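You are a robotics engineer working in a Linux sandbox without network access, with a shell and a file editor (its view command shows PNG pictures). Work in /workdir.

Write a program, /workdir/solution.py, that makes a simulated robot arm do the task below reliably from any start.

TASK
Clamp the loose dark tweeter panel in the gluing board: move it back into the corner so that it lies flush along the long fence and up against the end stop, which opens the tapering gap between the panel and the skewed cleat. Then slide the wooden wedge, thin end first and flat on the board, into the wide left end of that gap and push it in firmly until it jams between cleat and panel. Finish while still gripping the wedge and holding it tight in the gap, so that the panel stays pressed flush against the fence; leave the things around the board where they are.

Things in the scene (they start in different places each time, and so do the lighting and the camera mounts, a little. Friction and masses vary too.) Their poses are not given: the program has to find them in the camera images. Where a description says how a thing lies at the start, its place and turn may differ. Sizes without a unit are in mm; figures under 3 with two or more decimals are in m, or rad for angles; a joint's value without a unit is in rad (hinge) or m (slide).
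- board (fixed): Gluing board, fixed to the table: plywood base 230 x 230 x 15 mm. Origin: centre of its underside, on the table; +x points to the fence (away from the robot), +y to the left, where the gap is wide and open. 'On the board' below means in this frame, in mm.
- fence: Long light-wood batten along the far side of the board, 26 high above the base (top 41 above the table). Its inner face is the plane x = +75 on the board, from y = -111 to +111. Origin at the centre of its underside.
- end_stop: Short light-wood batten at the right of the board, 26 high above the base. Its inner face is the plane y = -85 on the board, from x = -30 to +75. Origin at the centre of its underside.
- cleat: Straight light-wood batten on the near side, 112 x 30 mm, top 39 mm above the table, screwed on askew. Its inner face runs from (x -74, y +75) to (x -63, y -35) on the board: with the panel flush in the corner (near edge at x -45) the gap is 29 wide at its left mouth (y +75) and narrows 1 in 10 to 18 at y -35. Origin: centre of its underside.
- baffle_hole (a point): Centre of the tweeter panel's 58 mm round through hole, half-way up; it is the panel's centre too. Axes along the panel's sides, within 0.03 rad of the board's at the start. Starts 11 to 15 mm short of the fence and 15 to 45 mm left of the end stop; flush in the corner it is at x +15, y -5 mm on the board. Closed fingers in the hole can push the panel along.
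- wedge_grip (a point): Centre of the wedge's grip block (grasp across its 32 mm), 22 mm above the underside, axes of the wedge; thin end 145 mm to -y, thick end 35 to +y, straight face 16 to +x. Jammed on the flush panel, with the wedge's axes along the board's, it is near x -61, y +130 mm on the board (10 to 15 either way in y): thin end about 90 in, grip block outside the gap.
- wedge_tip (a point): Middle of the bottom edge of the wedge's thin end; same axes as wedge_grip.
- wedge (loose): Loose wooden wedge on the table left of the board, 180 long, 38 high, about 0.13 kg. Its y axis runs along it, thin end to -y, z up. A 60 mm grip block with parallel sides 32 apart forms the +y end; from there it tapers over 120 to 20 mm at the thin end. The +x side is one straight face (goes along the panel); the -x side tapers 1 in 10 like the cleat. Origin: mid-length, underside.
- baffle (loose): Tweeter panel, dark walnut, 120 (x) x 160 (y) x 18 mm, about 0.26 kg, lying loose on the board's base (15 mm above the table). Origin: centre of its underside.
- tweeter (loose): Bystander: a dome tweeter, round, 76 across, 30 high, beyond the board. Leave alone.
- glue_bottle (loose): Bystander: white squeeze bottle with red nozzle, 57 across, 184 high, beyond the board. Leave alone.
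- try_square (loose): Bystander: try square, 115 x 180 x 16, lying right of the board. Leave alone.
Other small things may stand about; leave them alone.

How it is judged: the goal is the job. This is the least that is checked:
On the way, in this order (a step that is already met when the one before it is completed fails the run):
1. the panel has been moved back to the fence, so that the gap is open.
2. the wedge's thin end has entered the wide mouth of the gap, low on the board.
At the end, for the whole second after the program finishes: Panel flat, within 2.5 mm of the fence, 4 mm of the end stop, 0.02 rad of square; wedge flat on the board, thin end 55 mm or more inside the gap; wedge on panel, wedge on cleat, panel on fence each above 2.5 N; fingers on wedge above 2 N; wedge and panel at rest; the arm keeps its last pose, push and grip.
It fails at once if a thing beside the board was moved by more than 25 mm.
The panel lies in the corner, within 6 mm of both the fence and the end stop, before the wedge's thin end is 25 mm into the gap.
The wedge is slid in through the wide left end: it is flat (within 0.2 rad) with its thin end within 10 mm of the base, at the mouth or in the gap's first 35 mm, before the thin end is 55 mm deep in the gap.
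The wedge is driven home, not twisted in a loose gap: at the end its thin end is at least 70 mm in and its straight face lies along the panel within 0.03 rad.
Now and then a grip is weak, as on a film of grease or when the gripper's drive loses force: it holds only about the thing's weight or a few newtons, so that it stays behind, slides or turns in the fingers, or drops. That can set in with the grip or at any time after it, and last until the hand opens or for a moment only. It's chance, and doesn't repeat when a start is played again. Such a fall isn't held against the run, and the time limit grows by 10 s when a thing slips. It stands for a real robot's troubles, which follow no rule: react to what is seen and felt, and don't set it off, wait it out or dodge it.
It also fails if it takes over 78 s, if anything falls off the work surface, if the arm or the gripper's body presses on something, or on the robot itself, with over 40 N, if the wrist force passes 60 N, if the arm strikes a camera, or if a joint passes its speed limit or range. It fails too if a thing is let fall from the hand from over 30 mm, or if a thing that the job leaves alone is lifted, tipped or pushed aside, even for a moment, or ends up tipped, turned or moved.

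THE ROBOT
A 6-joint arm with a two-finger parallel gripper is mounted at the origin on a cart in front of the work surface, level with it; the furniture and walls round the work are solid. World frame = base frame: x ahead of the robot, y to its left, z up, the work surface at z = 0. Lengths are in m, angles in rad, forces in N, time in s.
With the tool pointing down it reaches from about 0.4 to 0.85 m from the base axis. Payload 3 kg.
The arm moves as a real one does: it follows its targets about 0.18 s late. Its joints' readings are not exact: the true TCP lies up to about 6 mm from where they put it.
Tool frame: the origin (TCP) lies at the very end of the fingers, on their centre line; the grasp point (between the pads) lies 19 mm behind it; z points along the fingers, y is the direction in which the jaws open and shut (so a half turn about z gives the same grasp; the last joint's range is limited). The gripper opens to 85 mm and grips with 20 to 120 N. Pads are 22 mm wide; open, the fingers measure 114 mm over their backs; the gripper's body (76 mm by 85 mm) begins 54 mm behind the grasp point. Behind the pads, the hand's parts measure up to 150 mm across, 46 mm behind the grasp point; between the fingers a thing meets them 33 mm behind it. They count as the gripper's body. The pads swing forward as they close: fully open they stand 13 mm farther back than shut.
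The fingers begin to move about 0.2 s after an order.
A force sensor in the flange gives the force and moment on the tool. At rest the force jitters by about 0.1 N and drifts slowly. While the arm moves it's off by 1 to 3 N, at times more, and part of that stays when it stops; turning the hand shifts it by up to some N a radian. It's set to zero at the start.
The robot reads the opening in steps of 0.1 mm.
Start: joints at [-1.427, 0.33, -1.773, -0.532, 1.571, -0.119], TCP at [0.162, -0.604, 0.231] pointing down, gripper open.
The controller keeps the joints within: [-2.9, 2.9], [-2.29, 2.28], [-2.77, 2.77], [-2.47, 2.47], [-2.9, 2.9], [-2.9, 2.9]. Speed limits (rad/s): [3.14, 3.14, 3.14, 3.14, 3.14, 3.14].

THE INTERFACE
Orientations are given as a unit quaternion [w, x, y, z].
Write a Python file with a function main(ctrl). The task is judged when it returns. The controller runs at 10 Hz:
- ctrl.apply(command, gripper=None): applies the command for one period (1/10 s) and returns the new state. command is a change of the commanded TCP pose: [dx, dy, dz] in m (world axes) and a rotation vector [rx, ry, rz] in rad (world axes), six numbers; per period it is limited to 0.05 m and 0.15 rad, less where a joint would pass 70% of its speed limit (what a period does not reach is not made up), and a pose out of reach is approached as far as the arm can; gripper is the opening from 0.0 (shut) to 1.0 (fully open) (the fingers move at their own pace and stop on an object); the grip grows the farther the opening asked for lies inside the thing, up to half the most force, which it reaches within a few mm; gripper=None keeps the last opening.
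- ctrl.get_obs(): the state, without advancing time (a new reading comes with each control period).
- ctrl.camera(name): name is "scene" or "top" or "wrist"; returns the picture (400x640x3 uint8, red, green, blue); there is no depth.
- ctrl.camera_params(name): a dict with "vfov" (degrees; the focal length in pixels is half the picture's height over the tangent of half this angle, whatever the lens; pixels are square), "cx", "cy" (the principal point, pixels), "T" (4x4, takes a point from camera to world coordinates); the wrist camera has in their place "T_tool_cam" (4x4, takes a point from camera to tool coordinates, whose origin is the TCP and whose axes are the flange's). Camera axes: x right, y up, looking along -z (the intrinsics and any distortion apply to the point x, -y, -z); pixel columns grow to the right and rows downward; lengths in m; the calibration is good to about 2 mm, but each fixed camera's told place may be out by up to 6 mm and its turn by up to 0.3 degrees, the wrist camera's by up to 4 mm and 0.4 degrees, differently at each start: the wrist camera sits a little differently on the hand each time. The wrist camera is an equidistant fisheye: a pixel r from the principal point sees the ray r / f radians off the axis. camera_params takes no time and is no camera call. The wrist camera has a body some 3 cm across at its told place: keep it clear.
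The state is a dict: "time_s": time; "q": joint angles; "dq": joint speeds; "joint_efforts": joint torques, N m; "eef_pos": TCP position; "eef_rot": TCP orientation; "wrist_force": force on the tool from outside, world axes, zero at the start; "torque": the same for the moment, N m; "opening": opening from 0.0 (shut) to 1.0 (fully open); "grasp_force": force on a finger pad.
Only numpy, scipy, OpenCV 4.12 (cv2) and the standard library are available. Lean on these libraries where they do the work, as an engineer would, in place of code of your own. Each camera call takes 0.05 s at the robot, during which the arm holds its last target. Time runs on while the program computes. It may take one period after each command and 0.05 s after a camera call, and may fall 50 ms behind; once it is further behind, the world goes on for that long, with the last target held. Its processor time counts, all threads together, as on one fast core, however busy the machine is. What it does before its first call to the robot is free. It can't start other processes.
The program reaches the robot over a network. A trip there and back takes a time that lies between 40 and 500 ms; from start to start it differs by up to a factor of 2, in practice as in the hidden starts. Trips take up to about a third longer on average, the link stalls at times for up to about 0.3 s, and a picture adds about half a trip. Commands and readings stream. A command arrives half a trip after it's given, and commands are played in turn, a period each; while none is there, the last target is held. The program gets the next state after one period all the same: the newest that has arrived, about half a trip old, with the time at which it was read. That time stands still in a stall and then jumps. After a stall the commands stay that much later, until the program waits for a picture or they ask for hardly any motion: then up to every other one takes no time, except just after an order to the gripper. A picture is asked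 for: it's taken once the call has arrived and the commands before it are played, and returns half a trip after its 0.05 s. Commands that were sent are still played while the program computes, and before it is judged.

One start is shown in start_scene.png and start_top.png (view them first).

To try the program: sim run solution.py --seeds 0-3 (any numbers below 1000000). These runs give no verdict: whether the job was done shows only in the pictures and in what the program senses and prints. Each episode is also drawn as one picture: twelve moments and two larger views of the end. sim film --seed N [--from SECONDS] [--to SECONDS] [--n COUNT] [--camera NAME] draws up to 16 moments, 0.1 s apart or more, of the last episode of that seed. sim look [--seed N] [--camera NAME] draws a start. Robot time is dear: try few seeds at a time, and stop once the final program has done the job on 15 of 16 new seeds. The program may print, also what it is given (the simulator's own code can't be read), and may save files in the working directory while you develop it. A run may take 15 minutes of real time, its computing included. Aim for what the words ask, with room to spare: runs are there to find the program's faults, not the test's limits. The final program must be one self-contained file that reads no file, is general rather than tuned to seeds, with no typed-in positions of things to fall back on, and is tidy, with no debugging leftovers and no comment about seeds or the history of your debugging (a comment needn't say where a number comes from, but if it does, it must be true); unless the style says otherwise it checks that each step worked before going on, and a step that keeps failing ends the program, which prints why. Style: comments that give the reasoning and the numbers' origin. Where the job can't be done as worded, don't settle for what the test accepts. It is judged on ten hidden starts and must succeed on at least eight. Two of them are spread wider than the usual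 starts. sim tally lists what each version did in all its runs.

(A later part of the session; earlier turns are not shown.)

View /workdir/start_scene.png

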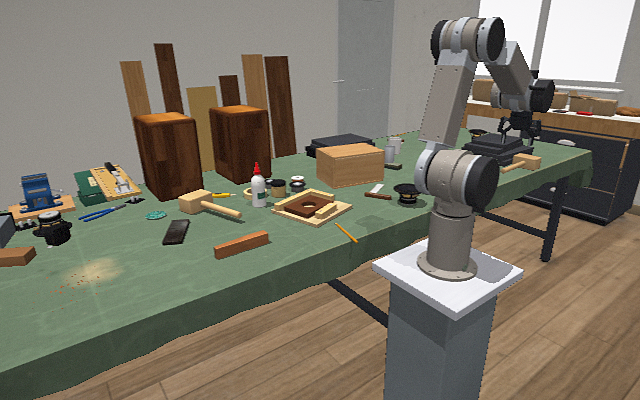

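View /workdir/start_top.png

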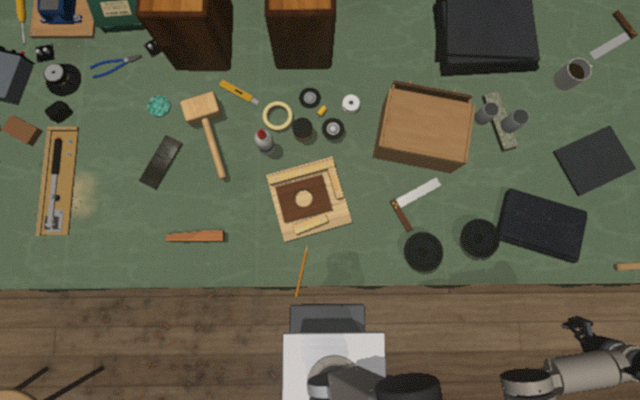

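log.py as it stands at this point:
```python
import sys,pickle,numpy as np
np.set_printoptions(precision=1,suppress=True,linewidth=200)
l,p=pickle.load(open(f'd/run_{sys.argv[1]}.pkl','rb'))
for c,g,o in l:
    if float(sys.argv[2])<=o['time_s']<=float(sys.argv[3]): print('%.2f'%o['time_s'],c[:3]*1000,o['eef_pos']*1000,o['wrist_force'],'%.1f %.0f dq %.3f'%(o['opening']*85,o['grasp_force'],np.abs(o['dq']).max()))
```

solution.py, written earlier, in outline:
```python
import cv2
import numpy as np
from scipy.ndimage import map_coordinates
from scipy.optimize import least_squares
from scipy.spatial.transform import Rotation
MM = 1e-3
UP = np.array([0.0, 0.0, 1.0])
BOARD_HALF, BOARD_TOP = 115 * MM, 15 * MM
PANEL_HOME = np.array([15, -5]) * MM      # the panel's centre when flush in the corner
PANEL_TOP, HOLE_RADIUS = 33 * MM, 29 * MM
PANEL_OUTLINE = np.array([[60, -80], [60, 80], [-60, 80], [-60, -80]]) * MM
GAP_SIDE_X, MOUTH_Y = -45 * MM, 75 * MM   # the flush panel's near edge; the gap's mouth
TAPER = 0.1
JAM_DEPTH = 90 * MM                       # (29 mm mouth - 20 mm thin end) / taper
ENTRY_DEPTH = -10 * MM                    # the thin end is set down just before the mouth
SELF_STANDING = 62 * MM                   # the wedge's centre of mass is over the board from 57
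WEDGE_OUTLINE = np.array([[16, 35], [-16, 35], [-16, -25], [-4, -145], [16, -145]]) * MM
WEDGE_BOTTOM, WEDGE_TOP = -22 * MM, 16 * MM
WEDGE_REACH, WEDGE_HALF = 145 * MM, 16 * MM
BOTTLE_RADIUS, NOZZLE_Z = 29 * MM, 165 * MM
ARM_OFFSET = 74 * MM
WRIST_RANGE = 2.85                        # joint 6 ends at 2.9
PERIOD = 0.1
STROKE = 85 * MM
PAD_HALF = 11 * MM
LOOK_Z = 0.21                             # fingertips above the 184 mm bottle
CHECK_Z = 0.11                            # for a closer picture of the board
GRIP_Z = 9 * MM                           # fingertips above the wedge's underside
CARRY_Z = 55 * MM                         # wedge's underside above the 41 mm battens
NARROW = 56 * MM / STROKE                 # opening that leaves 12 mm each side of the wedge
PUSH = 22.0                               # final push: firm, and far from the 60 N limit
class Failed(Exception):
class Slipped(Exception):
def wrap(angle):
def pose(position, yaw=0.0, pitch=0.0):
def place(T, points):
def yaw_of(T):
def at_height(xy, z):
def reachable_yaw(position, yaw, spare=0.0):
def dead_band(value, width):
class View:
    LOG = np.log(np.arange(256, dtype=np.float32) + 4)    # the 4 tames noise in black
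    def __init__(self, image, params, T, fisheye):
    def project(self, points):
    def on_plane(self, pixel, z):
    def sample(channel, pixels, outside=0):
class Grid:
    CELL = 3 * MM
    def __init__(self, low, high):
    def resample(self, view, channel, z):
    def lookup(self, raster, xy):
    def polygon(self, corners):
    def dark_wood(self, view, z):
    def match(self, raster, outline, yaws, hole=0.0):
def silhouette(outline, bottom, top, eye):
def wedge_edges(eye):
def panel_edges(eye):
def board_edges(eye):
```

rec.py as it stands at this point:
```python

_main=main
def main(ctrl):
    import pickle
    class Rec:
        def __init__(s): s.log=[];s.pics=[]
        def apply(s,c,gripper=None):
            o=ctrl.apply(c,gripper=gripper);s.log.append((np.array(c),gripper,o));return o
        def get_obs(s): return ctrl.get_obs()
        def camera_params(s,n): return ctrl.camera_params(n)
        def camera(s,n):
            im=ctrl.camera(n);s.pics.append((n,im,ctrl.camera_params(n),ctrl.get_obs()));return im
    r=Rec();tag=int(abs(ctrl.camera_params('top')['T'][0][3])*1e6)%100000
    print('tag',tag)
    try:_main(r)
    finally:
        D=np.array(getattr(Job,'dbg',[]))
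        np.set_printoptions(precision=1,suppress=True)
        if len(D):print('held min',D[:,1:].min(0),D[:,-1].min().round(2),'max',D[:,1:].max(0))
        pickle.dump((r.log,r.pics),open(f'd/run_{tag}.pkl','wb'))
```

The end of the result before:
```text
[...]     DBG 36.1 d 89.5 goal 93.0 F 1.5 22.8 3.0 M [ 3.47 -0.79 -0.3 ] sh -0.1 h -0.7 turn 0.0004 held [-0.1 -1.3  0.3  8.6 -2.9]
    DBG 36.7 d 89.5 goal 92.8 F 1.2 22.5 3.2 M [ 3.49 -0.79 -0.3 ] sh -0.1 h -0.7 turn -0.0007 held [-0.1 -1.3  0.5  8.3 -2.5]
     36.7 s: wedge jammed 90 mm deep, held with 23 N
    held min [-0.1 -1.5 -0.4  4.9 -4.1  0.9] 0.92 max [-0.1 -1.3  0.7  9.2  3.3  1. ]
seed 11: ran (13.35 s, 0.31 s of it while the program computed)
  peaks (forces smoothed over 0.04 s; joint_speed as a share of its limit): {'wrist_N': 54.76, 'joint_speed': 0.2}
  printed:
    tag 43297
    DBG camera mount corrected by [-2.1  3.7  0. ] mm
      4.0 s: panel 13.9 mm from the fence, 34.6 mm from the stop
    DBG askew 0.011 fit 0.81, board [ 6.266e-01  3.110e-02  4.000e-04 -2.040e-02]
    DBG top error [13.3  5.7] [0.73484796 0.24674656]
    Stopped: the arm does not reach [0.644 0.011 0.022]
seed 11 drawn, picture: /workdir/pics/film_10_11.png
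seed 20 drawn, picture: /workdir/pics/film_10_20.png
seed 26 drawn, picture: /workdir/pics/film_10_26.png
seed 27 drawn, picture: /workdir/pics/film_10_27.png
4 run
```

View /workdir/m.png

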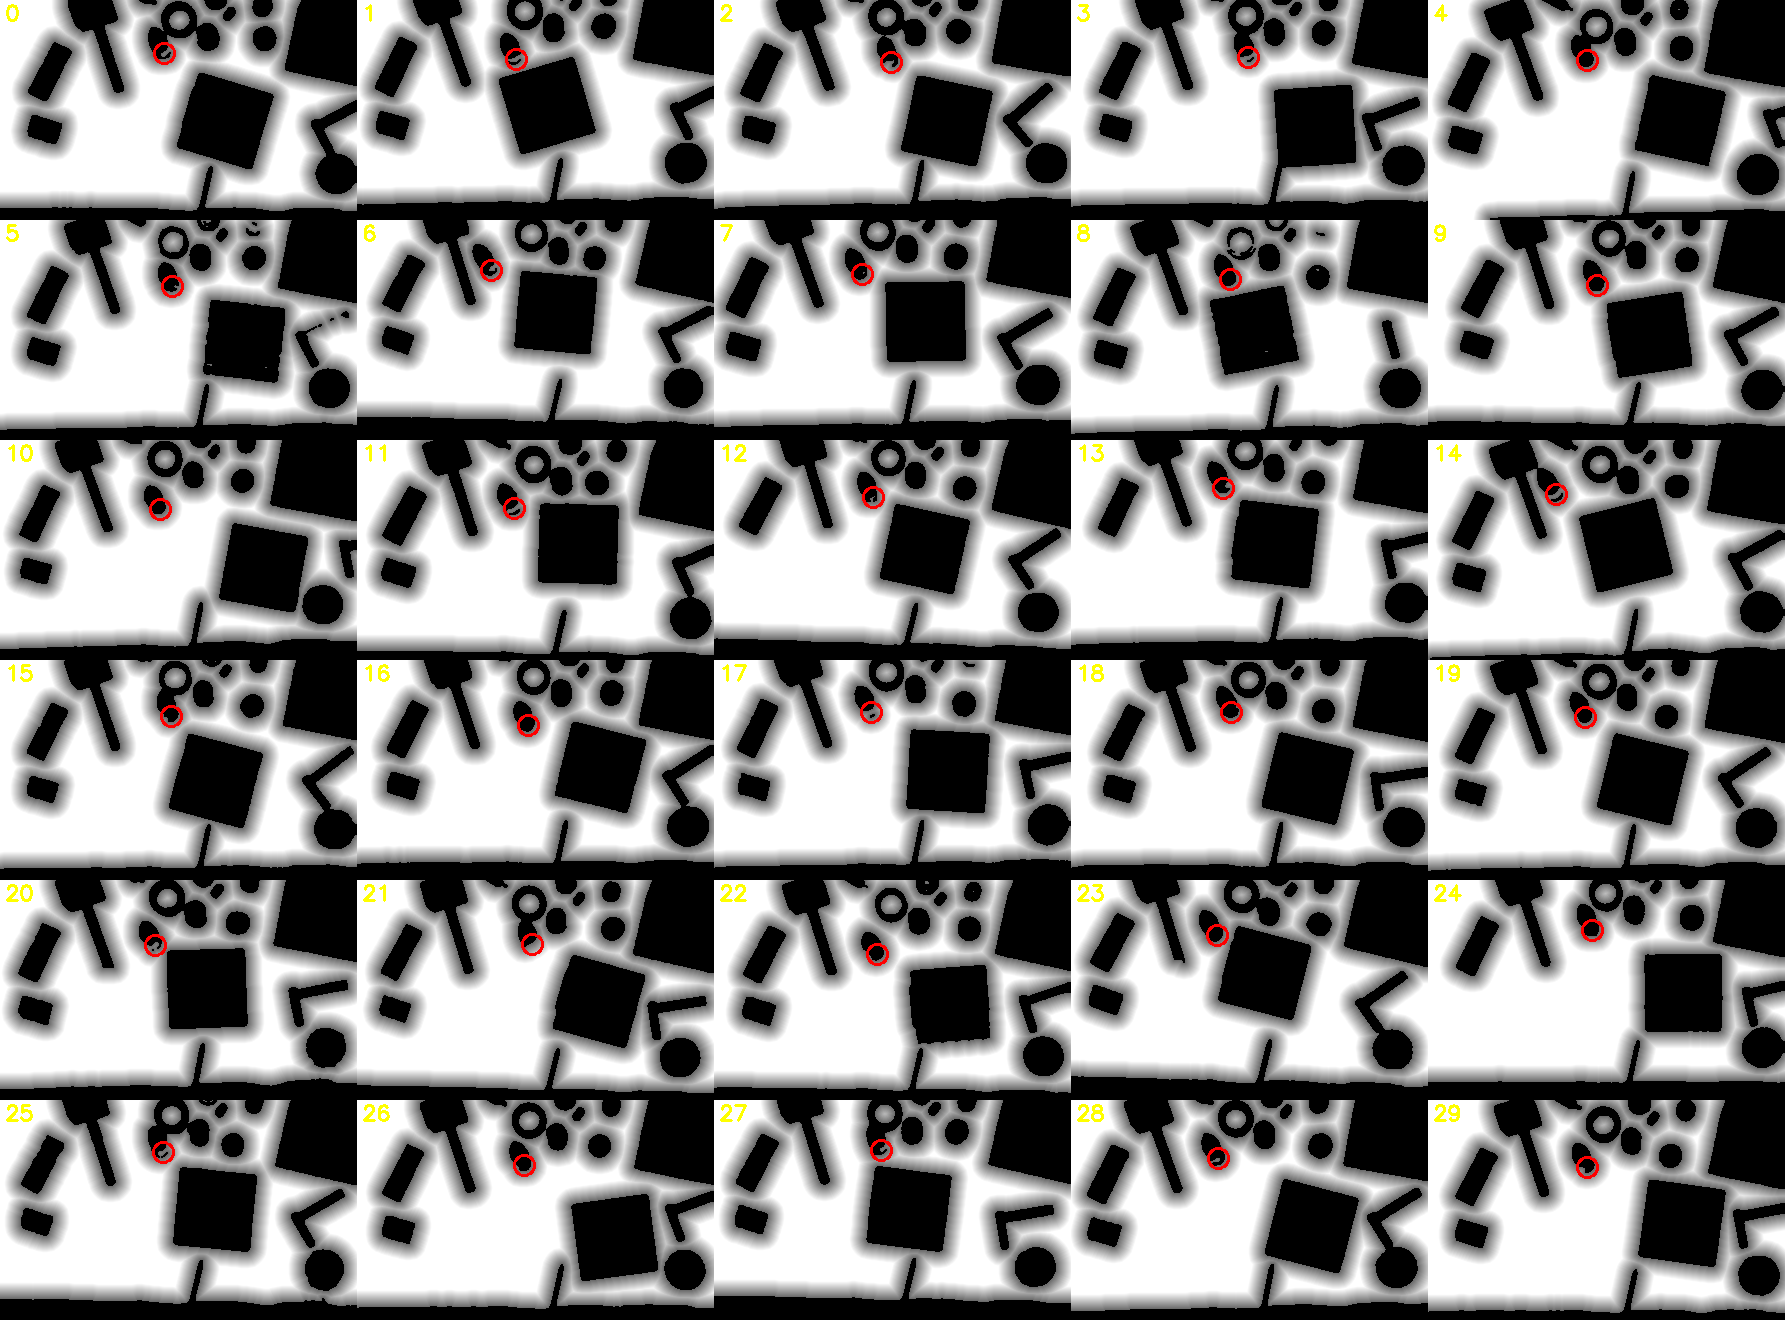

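```bash
cd /workdir; python3 log.py 43297 4 11.5; cat > ov.py <<'E'
from solution import *
import sys,pickle
class C:
    def __init__(s,tag):s.l,s.p=pickle.load(open(f'd/run_{tag}.pkl','rb'));s.k=1
    def camera_params(s,n):return s.p[0][2] if n=='top' else s.p[1][2]
    def camera(s,n):return s.p[0][1] if n=='top' else s.p[s.k][1]
    def get_obs(s):return s.p[s.k][3]
def draw(im,v,T,edges,col):
    for a,b in edges(place(np.linalg.inv(T),v.T[:3,3])):
        P=v.project(place(T,np.linspace(a,b,12)))
        cv2.polylines(im,[np.int32((P*2+.5)*16)],False,col,1,cv2.LINE_AA,4)
if __name__=='__main__':
  out=[]
  for tag in sys.argv[1:]:
    c=C(tag);J=Job(c);v=J.arm.look();J.arm.calibrate_mount(v)
    im=cv2.resize(c.p[1][1][...,::-1],None,fx=2,fy=2);draw(im,v,J.panel,panel_edges,(255,0,0));draw(im,v,J.board,board_edges,(255,0,0));J.measure_board(v)
    draw(im,v,J.panel,panel_edges,(0,255,0));draw(im,v,J.board,board_edges,(0,0,255))
    r=cv2.applyColorMap(cv2.resize(np.uint8(np.clip((v.red+.2)*320,0,255)),None,fx=2,fy=2),cv2.COLORMAP_JET)
    out.append(np.hstack([im[120:640,380:980],r[120:640,380:980]]))
  cv2.imwrite('m.png',np.vstack(out))
E
python3 ov.py 43297 65770
```

View /workdir/m.png

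```text
4.08 [ 1.4 -0.2 -6.2] [595.3  65.2 210.6] [1.2 2.4 0.3] 0.0 0 dq 0.006
4.16 [  2.8  -0.4 -12.5] [595.6  65.2 210.9] [ 1.   2.1 -0.6] 0.0 0 dq 0.078
4.28 [  4.1  -0.6 -18.7] [597.7  65.1 208. ] [ 0.3  3.2 -0.1] 0.0 0 dq 0.238
4.38 [  5.5  -0.8 -24.9] [600.   65.1 196. ] [2.  2.4 1.1] 0.0 0 dq 0.396
4.47 [  5.5  -0.8 -24.9] [603.7  65.  180.8] [0.7 4.  1. ] 0.0 0 dq 0.532
4.56 [  5.5  -0.8 -24.9] [607.9  65.  162.4] [-0.6  2.4  0.3] 0.0 0 dq 0.588
4.67 [  4.1  -0.6 -18.7] [614.1  64.8 136.1] [0.2 2.4 0.1] 0.0 0 dq 0.619
4.78 [  2.8  -0.4 -12.5] [618.   64.8 112.3] [-0.   4.5  0.5] 0.0 0 dq 0.582
4.87 [ 1.4 -0.2 -6.2] [619.5  64.8  92.2] [1.9 2.5 0.6] 0.0 0 dq 0.482
4.97 [ 0.   0.  -4.7] [621.1  64.7  76.2] [1.5 1.4 0.2] 0.0 0 dq 0.335
5.08 [ 0.   0.  -9.5] [623.7  64.7  65.8] [-0.1  2.1  0.5] 0.0 0 dq 0.229
5.17 [ 0.   0.  -9.5] [625.8  64.6  58.5] [0.8 4.  1.3] 0.0 0 dq 0.225
5.27 [ 0.   0.  -9.5] [627.   63.3  50.7] [1.6 2.4 1.4] 0.0 0 dq 0.237
5.37 [ 0.   0.  -4.7] [627.6  62.1  41.6] [0.9 3.4 0.9] 0.0 0 dq 0.244
5.46 [ 2.4 -0.   0. ] [627.9  61.4  33.6] [ 1.   2.8 -0.3] 0.0 0 dq 0.204
5.57 [ 4.8 -0.1  0. ] [628.4  60.9  27.1] [1.1 3.1 0.1] 0.0 0 dq 0.118
5.67 [ 4.8 -0.1  0. ] [630.9  60.6  24.6] [ 0.4  2.7 -0.9] 0.0 0 dq 0.112
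5.77 [ 4.8 -0.1 -0. ] [635.4  60.4  25. ] [ 0.   1.6 -0.3] 0.0 0 dq 0.148
5.87 [ 4.8 -0.1  0. ] [639.9  60.3  24.9] [0.8 2.3 0.6] 0.0 0 dq 0.164
5.97 [ 2.4 -0.   0. ] [643.8  60.2  24. ] [-0.9  2.7  0.8] -0.0 1 dq 0.175
6.08 [0. 0. 0.] [648.1  60.1  23.6] [-1.   3.   1.2] -0.0 1 dq 0.136
6.17 [0. 0. 0.] [650.5  60.1  23.4] [-0.4  2.8  1.2] -0.0 1 dq 0.075
6.27 [0. 0. 0.] [651.7  60.   23.3] [-0.6  3.   1.1] -0.0 1 dq 0.031
6.38 [0. 0. 0.] [652.1  60.   23.2] [-1.1  2.7  1.3] -0.0 1 dq 0.010
6.47 [0. 0. 0.] [652.3  60.   23.1] [-0.8  2.9  1.3] -0.0 1 dq 0.007
6.56 [ 0.5 -0.   0. ] [652.3  60.   23.1] [-0.7  3.1  1.4] -0.0 1 dq 0.003
6.67 [ 0.5 -0.   0. ] [652.4  60.   23.1] [-0.6  3.1  1.2] -0.0 1 dq 0.008
6.78 [ 0.5 -0.   0. ] [652.7  60.   23.1] [-0.7  3.3  1.4] -0.0 1 dq 0.014
6.88 [ 0.5 -0.   0. ] [653.1  60.   23. ] [-0.7  3.4  1.2] -0.0 1 dq 0.017
6.97 [ 0.5 -0.   0. ] [653.6  60.   23. ] [-0.3  3.1  1.5] -0.0 1 dq 0.019
7.07 [ 0.5 -0.   0. ] [654.  60.  23.] [-0.8  3.2  1.1] -0.0 1 dq 0.019
7.17 [ 0.5 -0.   0. ] [654.5  60.   23. ] [-0.9  3.1  1.2] -0.0 1 dq 0.020
7.27 [ 0.5 -0.   0. ] [655.  60.  23.] [-0.9  3.5  1.4] -0.0 1 dq 0.020
7.38 [ 0.5 -0.   0. ] [655.5  60.   23. ] [-1.2  3.3  1.1] -0.0 1 dq 0.019
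7.47 [ 0.5 -0.   0. ] [655.9  60.   22.9] [-6.3  3.   4.9] -0.0 3 dq 0.015
7.57 [-1.4  0.   0. ] [656.1  59.9  22.8] [-14.4   3.   10.6] -0.0 8 dq 0.015
7.66 [-3.5  0.1  0. ] [656.2  60.   22.7] [-17.5   2.9  13. ] -0.0 9 dq 0.001
7.78 [-3.5  0.1  0. ] [656.2  59.9  22.7] [-17.2   3.1  13. ] -0.0 9 dq 0.002
7.88 [-3.5  0.1  0. ] [654.7  60.   21.6] [0.8 2.3 1.5] -0.0 0 dq 0.081
7.97 [-0.1 -2.5  0. ] [650.4  60.1  19.1] [0.8 3.7 0.6] 0.0 0 dq 0.154
8.07 [-0.1 -5.   0. ] [647.3  60.   19.8] [ 0.9  3.  -0.1] 0.0 0 dq 0.103
8.17 [-0.1 -5.   0. ] [646.1  58.2  20.9] [1.8 3.1 0.1] 0.0 0 dq 0.060
8.28 [-0.1 -5.   0. ] [645.4  54.3  21.9] [1.5 2.2 0.4] 0.0 0 dq 0.065
8.38 [-0.1 -5.   0. ] [645.2  49.8  22.4] [ 0.3  2.5 -0. ] 0.0 0 dq 0.073
8.46 [-0.1 -5.   0. ] [645.1  45.8  22.6] [ 0.8  3.3 -0. ] 0.0 0 dq 0.075
8.57 [-0.1 -5.   0. ] [644.9  40.6  22.8] [ 0.9  3.6 -0.3] 0.0 0 dq 0.077
8.67 [-0.1 -5.   0. ] [644.8  35.7  22.9] [1.  3.8 0.2] 0.0 0 dq 0.077
8.77 [-0.1 -5.   0. ] [644.6  30.7  22.9] [ 0.6  4.2 -0.3] 0.0 0 dq 0.078
8.87 [-0.1 -5.   0. ] [644.6  25.8  22.9] [ 1.8  6.6 -0. ] 0.0 2 dq 0.083
8.97 [-0.1 -2.5  0. ] [644.6  25.1  23. ] [ 2.2 30.6  0.2] 0.0 12 dq 0.096
9.07 [0. 0. 0.] [644.6  24.8  23. ] [ 2.9 45.1  0.9] 0.0 18 dq 0.070
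9.18 [0. 0. 0.] [644.6  24.7  23.1] [ 3.2 53.2  1.7] 0.0 21 dq 0.033
9.27 [0. 0. 0.] [644.6  24.6  23.1] [ 3.6 55.9  1.4] 0.0 23 dq 0.016
9.38 [0. 0. 0.] [644.6  24.6  23.1] [ 3.7 57.4  1.4] 0.0 23 dq 0.006
9.46 [0. 0. 0.] [644.6  24.6  23.1] [ 3.6 57.5  1.7] 0.0 23 dq 0.003
9.57 [0. 0. 0.] [644.6  24.6  23.1] [ 3.5 57.6  1.6] 0.0 23 dq 0.002
9.68 [0. 0. 0.] [644.6  24.6  23.1] [ 3.8 57.8  1.5] 0.0 23 dq 0.001
9.77 [0. 0. 0.] [644.6  24.6  23.1] [ 3.6 58.   1.6] 0.0 23 dq 0.001
9.88 [0. 0. 0.] [644.6  24.6  23.1] [ 4.1 58.   1.5] 0.0 23 dq 0.002
9.97 [0. 0. 0.] [644.6  24.6  23.1] [ 3.7 57.8  1.8] 0.0 23 dq 0.001
10.07 [0. 0. 0.] [644.6  24.6  23.1] [ 3.7 57.9  1.5] 0.0 23 dq 0.001
10.16 [0. 0. 0.] [644.6  24.6  23.1] [ 3.7 57.8  1.7] 0.0 23 dq 0.001
10.27 [0. 0. 0.] [644.5  24.6  23.1] [ 4.  57.9  1.6] 0.0 23 dq 0.002
10.38 [0. 0. 0.] [644.6  24.6  23.1] [ 3.9 57.9  1.5] 0.0 23 dq 0.002
10.46 [0. 0. 0.] [644.6  24.6  23.1] [ 3.9 57.9  1.7] 0.0 23 dq 0.001
10.57 [0. 0. 0.] [644.6  24.6  23.1] [ 3.8 58.1  1.6] 0.0 23 dq 0.001
10.67 [0. 0. 0.] [644.6  24.6  23.1] [ 3.8 58.   1.5] 0.0 23 dq 0.001
10.78 [0. 0. 0.] [644.6  24.6  23.1] [ 3.6 58.   1.5] 0.0 23 dq 0.002
10.88 [0. 0. 0.] [644.6  24.6  23.1] [ 3.8 57.9  1.7] 0.0 23 dq 0.001
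10.97 [0. 0. 0.] [644.6  24.6  23.1] [ 3.7 57.8  1.6] 0.0 23 dq 0.001
11.07 [0. 0. 0.] [644.6  24.6  23.1] [ 4.  58.   1.7] 0.0 23 dq 0.001
11.17 [0. 0. 0.] [644.6  24.6  23.1] [ 3.9 57.8  1.4] 0.0 23 dq 0.001
11.26 [0. 0. 0.] [644.6  24.6  23.1] [ 4.1 57.8  1.6] 0.0 23 dq 0.001
11.37 [0. 0. 0.] [644.6  24.6  23.1] [ 3.8 58.   1.5] 0.0 23 dq 0.001
11.46 [0. 0. 0.] [644.6  24.6  23.1] [ 3.8 58.   1.8] 0.0 23 dq 0.001
DBG camera mount corrected by [-2.1  3.7  0. ] mm
  4.0 s: panel 13.9 mm from the fence, 34.6 mm from the stop
DBG askew 0.011 fit 0.81, board [ 6.266e-01  3.110e-02  4.000e-04 -2.040e-02]
DBG camera mount corrected by [0.7 3.4 0. ] mm
  4.2 s: panel 13.7 mm from the fence, 40.5 mm from the stop
DBG askew 0.003 fit 0.89, board [0.5824 0.1259 0.0031 0.2791]
```

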